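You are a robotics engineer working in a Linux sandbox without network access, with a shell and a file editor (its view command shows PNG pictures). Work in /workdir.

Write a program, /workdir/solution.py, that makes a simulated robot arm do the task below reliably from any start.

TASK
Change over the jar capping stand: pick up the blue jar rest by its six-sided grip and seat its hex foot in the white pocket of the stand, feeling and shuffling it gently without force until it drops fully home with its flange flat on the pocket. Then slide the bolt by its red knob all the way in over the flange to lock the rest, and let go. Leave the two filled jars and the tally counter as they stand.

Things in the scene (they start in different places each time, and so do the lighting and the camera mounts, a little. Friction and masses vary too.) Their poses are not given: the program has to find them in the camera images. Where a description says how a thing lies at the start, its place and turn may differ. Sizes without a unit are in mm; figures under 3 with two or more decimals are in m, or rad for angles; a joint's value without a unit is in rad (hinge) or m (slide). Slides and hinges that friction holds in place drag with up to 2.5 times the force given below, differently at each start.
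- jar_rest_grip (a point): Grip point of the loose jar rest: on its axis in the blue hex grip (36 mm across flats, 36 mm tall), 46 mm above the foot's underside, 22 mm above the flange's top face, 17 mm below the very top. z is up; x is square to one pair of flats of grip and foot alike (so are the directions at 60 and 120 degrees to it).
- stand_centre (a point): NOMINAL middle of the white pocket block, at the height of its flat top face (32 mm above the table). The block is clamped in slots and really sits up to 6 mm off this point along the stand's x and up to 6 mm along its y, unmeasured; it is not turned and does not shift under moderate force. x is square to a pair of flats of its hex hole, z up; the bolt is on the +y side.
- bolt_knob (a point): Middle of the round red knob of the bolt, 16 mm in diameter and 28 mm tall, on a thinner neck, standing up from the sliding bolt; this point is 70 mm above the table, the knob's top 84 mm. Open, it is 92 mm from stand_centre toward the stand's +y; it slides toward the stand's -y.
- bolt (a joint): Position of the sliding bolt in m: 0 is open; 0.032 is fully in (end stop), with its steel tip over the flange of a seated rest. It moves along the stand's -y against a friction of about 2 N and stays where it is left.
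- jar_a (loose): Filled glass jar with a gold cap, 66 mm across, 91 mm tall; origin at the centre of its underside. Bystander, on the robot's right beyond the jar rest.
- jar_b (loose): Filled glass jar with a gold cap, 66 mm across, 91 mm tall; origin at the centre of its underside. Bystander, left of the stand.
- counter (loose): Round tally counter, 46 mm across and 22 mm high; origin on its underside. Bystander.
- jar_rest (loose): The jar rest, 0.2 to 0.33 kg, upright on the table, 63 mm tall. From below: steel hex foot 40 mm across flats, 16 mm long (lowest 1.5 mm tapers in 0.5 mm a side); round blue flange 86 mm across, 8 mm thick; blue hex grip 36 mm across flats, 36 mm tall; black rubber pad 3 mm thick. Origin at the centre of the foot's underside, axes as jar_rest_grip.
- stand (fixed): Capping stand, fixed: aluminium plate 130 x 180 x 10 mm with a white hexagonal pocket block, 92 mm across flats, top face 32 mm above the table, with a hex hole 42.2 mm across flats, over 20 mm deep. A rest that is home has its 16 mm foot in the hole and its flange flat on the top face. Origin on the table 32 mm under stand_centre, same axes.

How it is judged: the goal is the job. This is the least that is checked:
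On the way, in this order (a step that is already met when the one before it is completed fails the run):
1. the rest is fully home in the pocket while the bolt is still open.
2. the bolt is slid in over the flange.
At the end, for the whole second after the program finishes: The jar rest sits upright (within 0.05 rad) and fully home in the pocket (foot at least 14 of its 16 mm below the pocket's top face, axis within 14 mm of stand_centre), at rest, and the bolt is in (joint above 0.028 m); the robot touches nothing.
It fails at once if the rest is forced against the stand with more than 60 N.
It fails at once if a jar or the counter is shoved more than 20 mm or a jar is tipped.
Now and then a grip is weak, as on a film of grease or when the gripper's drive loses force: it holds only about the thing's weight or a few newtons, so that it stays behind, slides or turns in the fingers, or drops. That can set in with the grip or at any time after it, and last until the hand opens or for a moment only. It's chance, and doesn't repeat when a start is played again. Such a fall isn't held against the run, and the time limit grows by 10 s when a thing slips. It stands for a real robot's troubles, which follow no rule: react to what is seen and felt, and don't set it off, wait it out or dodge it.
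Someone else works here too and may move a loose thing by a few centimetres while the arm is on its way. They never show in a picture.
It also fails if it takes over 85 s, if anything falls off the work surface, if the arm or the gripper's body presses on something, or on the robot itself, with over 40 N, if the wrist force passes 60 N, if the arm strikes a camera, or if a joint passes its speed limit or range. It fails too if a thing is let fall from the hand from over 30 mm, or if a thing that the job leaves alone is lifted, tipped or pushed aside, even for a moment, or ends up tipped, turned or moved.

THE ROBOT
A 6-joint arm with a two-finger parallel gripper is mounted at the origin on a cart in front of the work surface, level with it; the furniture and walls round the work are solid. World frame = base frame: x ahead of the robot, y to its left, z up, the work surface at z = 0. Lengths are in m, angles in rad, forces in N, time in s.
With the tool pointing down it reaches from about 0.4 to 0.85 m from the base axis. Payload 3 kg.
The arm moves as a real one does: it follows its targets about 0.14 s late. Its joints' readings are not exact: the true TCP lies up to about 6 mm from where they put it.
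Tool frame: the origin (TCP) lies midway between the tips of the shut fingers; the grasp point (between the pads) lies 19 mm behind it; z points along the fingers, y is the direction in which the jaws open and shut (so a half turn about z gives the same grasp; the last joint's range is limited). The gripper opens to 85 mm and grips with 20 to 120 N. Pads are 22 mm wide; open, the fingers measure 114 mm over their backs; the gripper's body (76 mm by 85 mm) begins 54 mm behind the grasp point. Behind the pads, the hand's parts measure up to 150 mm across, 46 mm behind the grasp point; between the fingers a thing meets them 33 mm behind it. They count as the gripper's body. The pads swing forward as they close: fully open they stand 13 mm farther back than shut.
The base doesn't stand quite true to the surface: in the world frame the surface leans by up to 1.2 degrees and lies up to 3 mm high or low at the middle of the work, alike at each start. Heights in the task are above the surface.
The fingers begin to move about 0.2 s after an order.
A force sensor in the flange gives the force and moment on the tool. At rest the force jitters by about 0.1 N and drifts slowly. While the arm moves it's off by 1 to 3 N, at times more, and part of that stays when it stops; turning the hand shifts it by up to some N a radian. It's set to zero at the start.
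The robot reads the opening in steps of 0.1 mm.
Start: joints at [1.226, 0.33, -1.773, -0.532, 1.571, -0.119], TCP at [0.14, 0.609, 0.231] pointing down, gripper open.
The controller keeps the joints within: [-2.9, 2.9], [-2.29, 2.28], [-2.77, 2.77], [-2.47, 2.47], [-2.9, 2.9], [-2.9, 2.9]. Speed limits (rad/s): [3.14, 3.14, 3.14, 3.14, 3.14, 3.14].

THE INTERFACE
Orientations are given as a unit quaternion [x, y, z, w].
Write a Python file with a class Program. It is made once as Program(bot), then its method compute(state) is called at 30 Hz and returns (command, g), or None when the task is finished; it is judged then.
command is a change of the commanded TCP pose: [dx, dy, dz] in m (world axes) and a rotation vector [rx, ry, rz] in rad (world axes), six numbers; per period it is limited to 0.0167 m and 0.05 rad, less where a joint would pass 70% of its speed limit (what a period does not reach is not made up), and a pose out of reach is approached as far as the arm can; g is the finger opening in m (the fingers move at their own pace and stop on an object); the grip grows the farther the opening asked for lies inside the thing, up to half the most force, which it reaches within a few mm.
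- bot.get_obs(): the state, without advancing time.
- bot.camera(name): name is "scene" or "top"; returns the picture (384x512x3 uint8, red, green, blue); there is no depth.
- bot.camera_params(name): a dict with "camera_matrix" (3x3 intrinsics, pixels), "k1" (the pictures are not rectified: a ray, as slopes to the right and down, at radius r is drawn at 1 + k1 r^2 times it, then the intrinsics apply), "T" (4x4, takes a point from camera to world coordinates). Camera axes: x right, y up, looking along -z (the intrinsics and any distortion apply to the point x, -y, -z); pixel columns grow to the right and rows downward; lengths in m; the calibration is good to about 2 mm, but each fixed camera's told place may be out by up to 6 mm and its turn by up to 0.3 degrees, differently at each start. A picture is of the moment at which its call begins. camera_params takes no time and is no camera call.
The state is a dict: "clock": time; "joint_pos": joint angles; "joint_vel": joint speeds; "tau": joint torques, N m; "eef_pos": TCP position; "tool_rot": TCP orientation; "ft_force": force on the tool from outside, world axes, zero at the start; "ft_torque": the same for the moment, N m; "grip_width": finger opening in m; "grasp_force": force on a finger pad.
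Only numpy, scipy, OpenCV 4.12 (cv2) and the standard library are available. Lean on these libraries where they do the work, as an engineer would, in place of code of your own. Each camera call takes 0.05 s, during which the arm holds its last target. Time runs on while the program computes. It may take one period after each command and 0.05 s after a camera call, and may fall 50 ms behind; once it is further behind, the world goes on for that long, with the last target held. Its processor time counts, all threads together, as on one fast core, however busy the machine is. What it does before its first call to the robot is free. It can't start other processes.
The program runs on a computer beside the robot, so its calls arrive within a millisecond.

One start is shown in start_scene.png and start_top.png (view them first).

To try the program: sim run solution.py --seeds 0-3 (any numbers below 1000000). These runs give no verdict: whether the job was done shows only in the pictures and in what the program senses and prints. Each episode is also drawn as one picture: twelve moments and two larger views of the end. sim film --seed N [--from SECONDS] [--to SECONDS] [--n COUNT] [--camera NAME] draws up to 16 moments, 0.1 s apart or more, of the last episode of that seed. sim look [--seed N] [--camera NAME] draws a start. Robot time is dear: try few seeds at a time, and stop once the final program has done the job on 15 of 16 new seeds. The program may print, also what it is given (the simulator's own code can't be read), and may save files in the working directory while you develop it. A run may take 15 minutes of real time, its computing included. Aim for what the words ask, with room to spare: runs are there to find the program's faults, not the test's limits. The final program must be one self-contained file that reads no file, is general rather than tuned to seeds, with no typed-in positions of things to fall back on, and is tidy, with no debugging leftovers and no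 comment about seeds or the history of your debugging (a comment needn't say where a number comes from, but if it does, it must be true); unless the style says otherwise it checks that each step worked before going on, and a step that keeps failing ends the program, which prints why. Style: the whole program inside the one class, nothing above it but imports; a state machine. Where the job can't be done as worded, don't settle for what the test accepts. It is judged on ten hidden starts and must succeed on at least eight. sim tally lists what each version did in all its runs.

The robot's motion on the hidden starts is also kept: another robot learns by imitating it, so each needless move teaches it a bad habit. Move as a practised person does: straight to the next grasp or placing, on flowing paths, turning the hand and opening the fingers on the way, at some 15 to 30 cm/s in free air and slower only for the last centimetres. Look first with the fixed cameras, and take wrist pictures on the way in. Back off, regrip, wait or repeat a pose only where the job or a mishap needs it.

View /workdir/start_scene.png

View /workdir/start_top.png

```bash
cd /workdir; ls -la; sim --help; sim run --help; sim look --help; sim film --help; nproc; python3 -c "import cv2,scipy,numpy;print(cv2.__version__,scipy.__version__,numpy.__version__)"
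```

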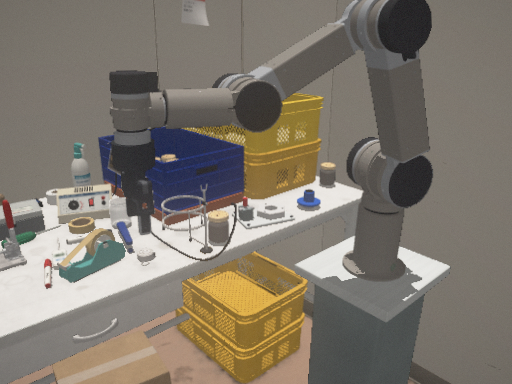

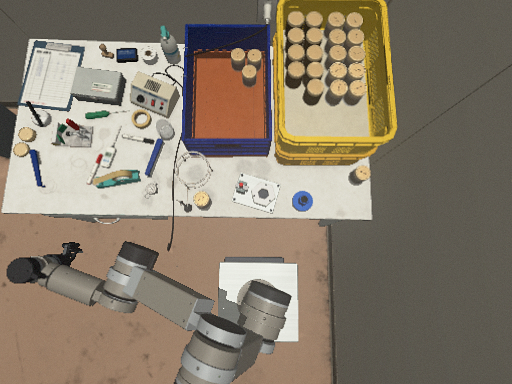

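```text
total 640
drwxr-xr-x  3 agent agent   4096 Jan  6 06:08 .
drwxr-xr-x 23 root  root    4096 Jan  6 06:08 ..
drwxr-xr-x  2 agent agent   4096 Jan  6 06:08 pics
-rw-r--r--  1 agent agent 303356 Jan  1  1970 start_scene.png
-rw-r--r--  1 agent agent 332607 Jan  1  1970 start_top.png
usage: sim [-h] {run,look,film,tally} ...

positional arguments:
  {run,look,film,tally}

options:
  -h, --help            show this help message and exit
usage: sim run [-h] [--seeds SEEDS] [--film] program

positional arguments:
  program

options:
  -h, --help     show this help message and exit
  --seeds SEEDS
  --film
usage: sim look [-h] [--seed SEED] [--camera CAMERA]

options:
  -h, --help       show this help message and exit
  --seed SEED
  --camera CAMERA
usage: sim film [-h] [--seed SEED] [--from START] [--to STOP] [--n N]
                [--camera CAMERA]

options:
  -h, --help       show this help message and exit
  --seed SEED
  --from START
  --to STOP
  --n N
  --camera CAMERA
4
4.12.0 1.16.1 2.3.5
```

```bash
cd /workdir; ls pics; mkdir -p data; cat > grab.py <<'E'
import numpy as np, cv2, pickle, time
class Program:
    def __init__(s, bot):
        s.bot=bot
    def compute(s, st):
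        d={'st':st}
        for n in ('scene','top'):
            d[n]=[s.bot.camera(n) for _ in range(2)]; d[n+'_p']=s.bot.camera_params(n)
            print(n,d[n+'_p'])
        print(st)
        import os
        k=len(os.listdir('/workdir/data'))
        pickle.dump(d,open('/workdir/data/g%d_%d.pkl'%(k,os.getpid()),'wb'))
        return None
E
sim run grab.py --seeds 0-1; ls data pics
python3 -c "
import cv2
a=cv2.imread('start_top.png')[150:235,170:385];b=cv2.imread('start_scene.png')[160:245,170:385]
import numpy as np
cv2.imwrite('z.png',cv2.resize(np.vstack([a,b]),None,fx=6,fy=6,interpolation=cv2.INTER_NEAREST))"
```

View /workdir/z.png

```text
seed 0: ran (1.5 s)
  peaks (forces smoothed over 0.04 s; joint_speed as a share of its limit): {'wrist_N': 0.02, 'joint_speed': 0.0}
  printed:
    scene {'camera_matrix': array([[432.05683028,   0.        , 257.28588413],
           [  0.        , 432.05683028, 196.98139172],
           [  0.        ,   0.        ,   1.        ]]), 'k1': -0.08178496704483856, 'T': array([[-0.68359959,  0.26339523, -0.68067214, -0.54590521],
           [-0.72973323, -0.26385157,  0.63077077,  0.92374178],
           [-0.0134544 ,  0.92790371,  0.37257707,  0.59495977],
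           [ 0.        ,  0.        ,  0.        ,  1.        ]])}
    top {'camera_matrix': array([[326.80172576,   0.        , 250.63323632],
           [  0.        , 326.80172576, 190.18013467],
           [  0.        ,   0.        ,   1.        ]]), 'k1': 0.018267826060213013, 'T': array([[-0.00422905,  0.98033287, -0.19730579,  0.19624483],
           [-0.99998395, -0.00340192,  0.00453088,  0.06617095],
           [ 0.00377055,  0.19732178,  0.98033152,  1.36069142],
           [ 0.        ,  0.        ,  0.        ,  1.        ]])}
    {'clock': 0.0, 'joint_pos': array([ 1.22620701,  0.33037979, -1.77326955, -0.53166816,  1.5708024 ,
           -0.11901915]), 'joint_vel': array([ 1.81646353e-03, -1.05478937e-03, -3.50577019e-03, -1.72542219e-03,
           -3.16170238e-03,  2.64291395e-05]), 'tau': array([-3.24710184e+00, -4.89865907e+01,  2.31720195e+01, -5.66211445e+00,
           -1.38334068e-02,  5.06827794e-03]), 'eef_pos': array([0.13972824, 0.60893844, 0.23073693]), 'tool_rot': array([ 7.82196168e-01,  6.23031944e-01, -5.05540418e-04,  3.08887606e-04]), 'ft_force': array([0., 0., 0.]), 'ft_torque': array([-3.63879715e-05, -5.11990384e-04,  3.09708308e-04]), 'grasp_force': 0.0, 'grip_width': 0.085436}
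seed 1: ran (1.5 s)
  peaks (forces smoothed over 0.04 s; joint_speed as a share of its limit): {'wrist_N': 0.02, 'joint_speed': 0.0}
  printed:
    scene {'camera_matrix': array([[432.05683028,   0.        , 257.28588413],
           [  0.        , 432.05683028, 196.98139172],
           [  0.        ,   0.        ,   1.        ]]), 'k1': -0.08178496704483856, 'T': array([[-0.66081037,  0.2848034 , -0.69441823, -0.52969584],
           [-0.75052221, -0.24237322,  0.61479397,  0.94213329],
           [ 0.00678703,  0.92743854,  0.37391401,  0.59733455],
           [ 0.        ,  0.        ,  0.        ,  1.        ]])}
    top {'camera_matrix': array([[326.80172576,   0.        , 250.63323632],
           [  0.        , 326.80172576, 190.18013467],
           [  0.        ,   0.        ,   1.        ]]), 'k1': 0.018267826060213013, 'T': array([[-0.01891129,  0.98469448, -0.17326033,  0.19595326],
           [-0.9998026 , -0.01756887,  0.0092784 ,  0.05546853],
           [ 0.0060924 ,  0.1734016 ,  0.98483236,  1.35623989],
           [ 0.        ,  0.        ,  0.        ,  1.        ]])}
    {'clock': 0.0, 'joint_pos': array([ 1.22621584,  0.33038788, -1.77328186, -0.53167695,  1.57080489,
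           -0.11899581]), 'joint_vel': array([-0.00069602,  0.00071634, -0.0029699 , -0.00036451,  0.00382976,
            0.00319661]), 'tau': array([-3.24440618e+00, -4.90028914e+01,  2.31781719e+01, -5.66026838e+00,
           -9.69035305e-05,  1.16719172e-02]), 'eef_pos': array([0.13972128, 0.60893692, 0.23072776]), 'tool_rot': array([ 7.82200689e-01,  6.23026263e-01, -5.11129278e-04,  3.10887756e-04]), 'ft_force': array([0., 0., 0.]), 'ft_torque': array([0.00593426, 0.00395594, 0.00223609]), 'grasp_force': 0.0, 'grip_width': 0.085436}
2 run
data:
g0_866.pkl
g1_865.pkl

pics:
```

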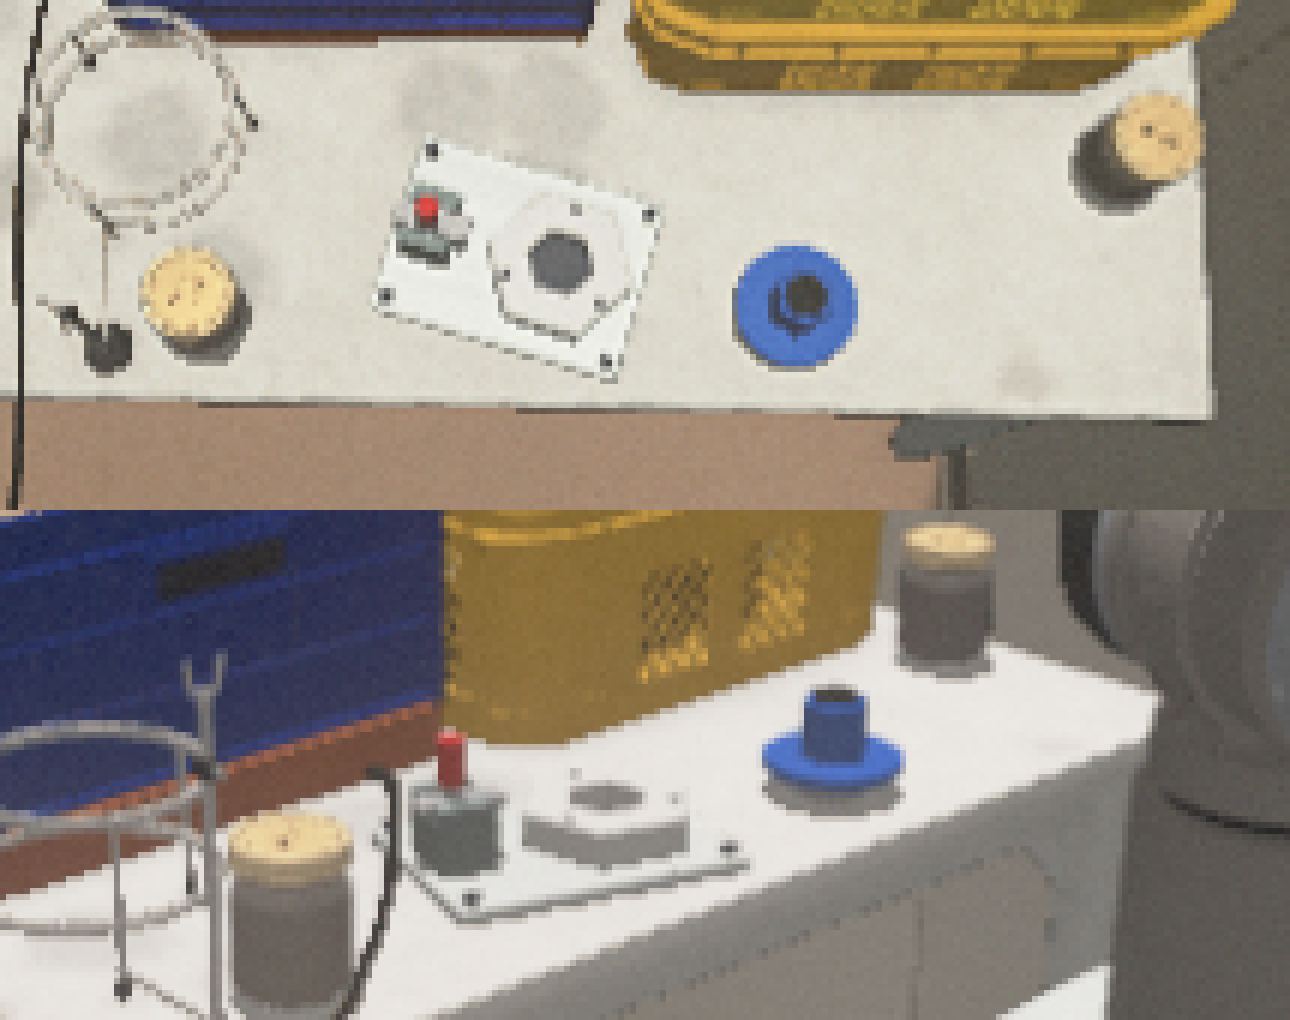

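```bash
cd /workdir; rm data/*; sed -i "s/print(n,d\[n+'_p'\])/pass/; s/        print(st)//; s#'/workdir/data/g%d_%d.pkl'%(k,os.getpid())#'/workdir/data/g_%d.pkl'%(int(d['top_p']['T'][0,3]*1e6))#; s/        k=len.*/        print(int(d['top_p']['T'][0,3]*1e6))/" grab.py; sim run grab.py --seeds 0-11 | grep -v peaks | tr '\n' ' '; ls data pics
cat > mont.py <<'E'
import cv2,glob,pickle,numpy as np
fs=sorted(glob.glob('data/g_*.pkl'))
for n,(y0,y1,x0,x1) in (('top',(140,240,170,390)),('scene',(150,250,170,390))):
    t=[cv2.resize(pickle.load(open(f,'rb'))[n][0][y0:y1,x0:x1,::-1],None,fx=3,fy=3,interpolation=cv2.INTER_CUBIC) for f in fs]
    cv2.imwrite('m_%s.png'%n,np.vstack([np.hstack(t[i:i+3]) for i in range(0,12,3)]))
E
python3 mont.py
```

View /workdir/m_top.png

View /workdir/m_scene.png

```text
seed 0: ran (1.5 s)   printed:     196244 seed 1: ran (1.5 s)   printed:     195953 seed 2: ran (1.5 s)   printed:     182665 seed 3: ran (1.5 s)   printed:     197836 seed 4: ran (1.5 s)   printed:     198091 seed 5: ran (1.5 s)   printed:     172968 seed 6: ran (1.5 s)   printed:     180762 seed 7: ran (1.5 s)   printed:     197223 seed 8: ran (1.5 s)   printed:     171717 seed 9: ran (1.5 s)   printed:     170528 seed 10: ran (1.5 s)   printed:     185636 seed 11: ran (1.5 s)   printed:     173451 12 run data:
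g_170528.pkl
g_171717.pkl
g_172968.pkl
g_173451.pkl
g_180762.pkl
g_182665.pkl
g_185636.pkl
g_195953.pkl
g_196244.pkl
g_197223.pkl
g_197836.pkl
g_198091.pkl

pics:
```

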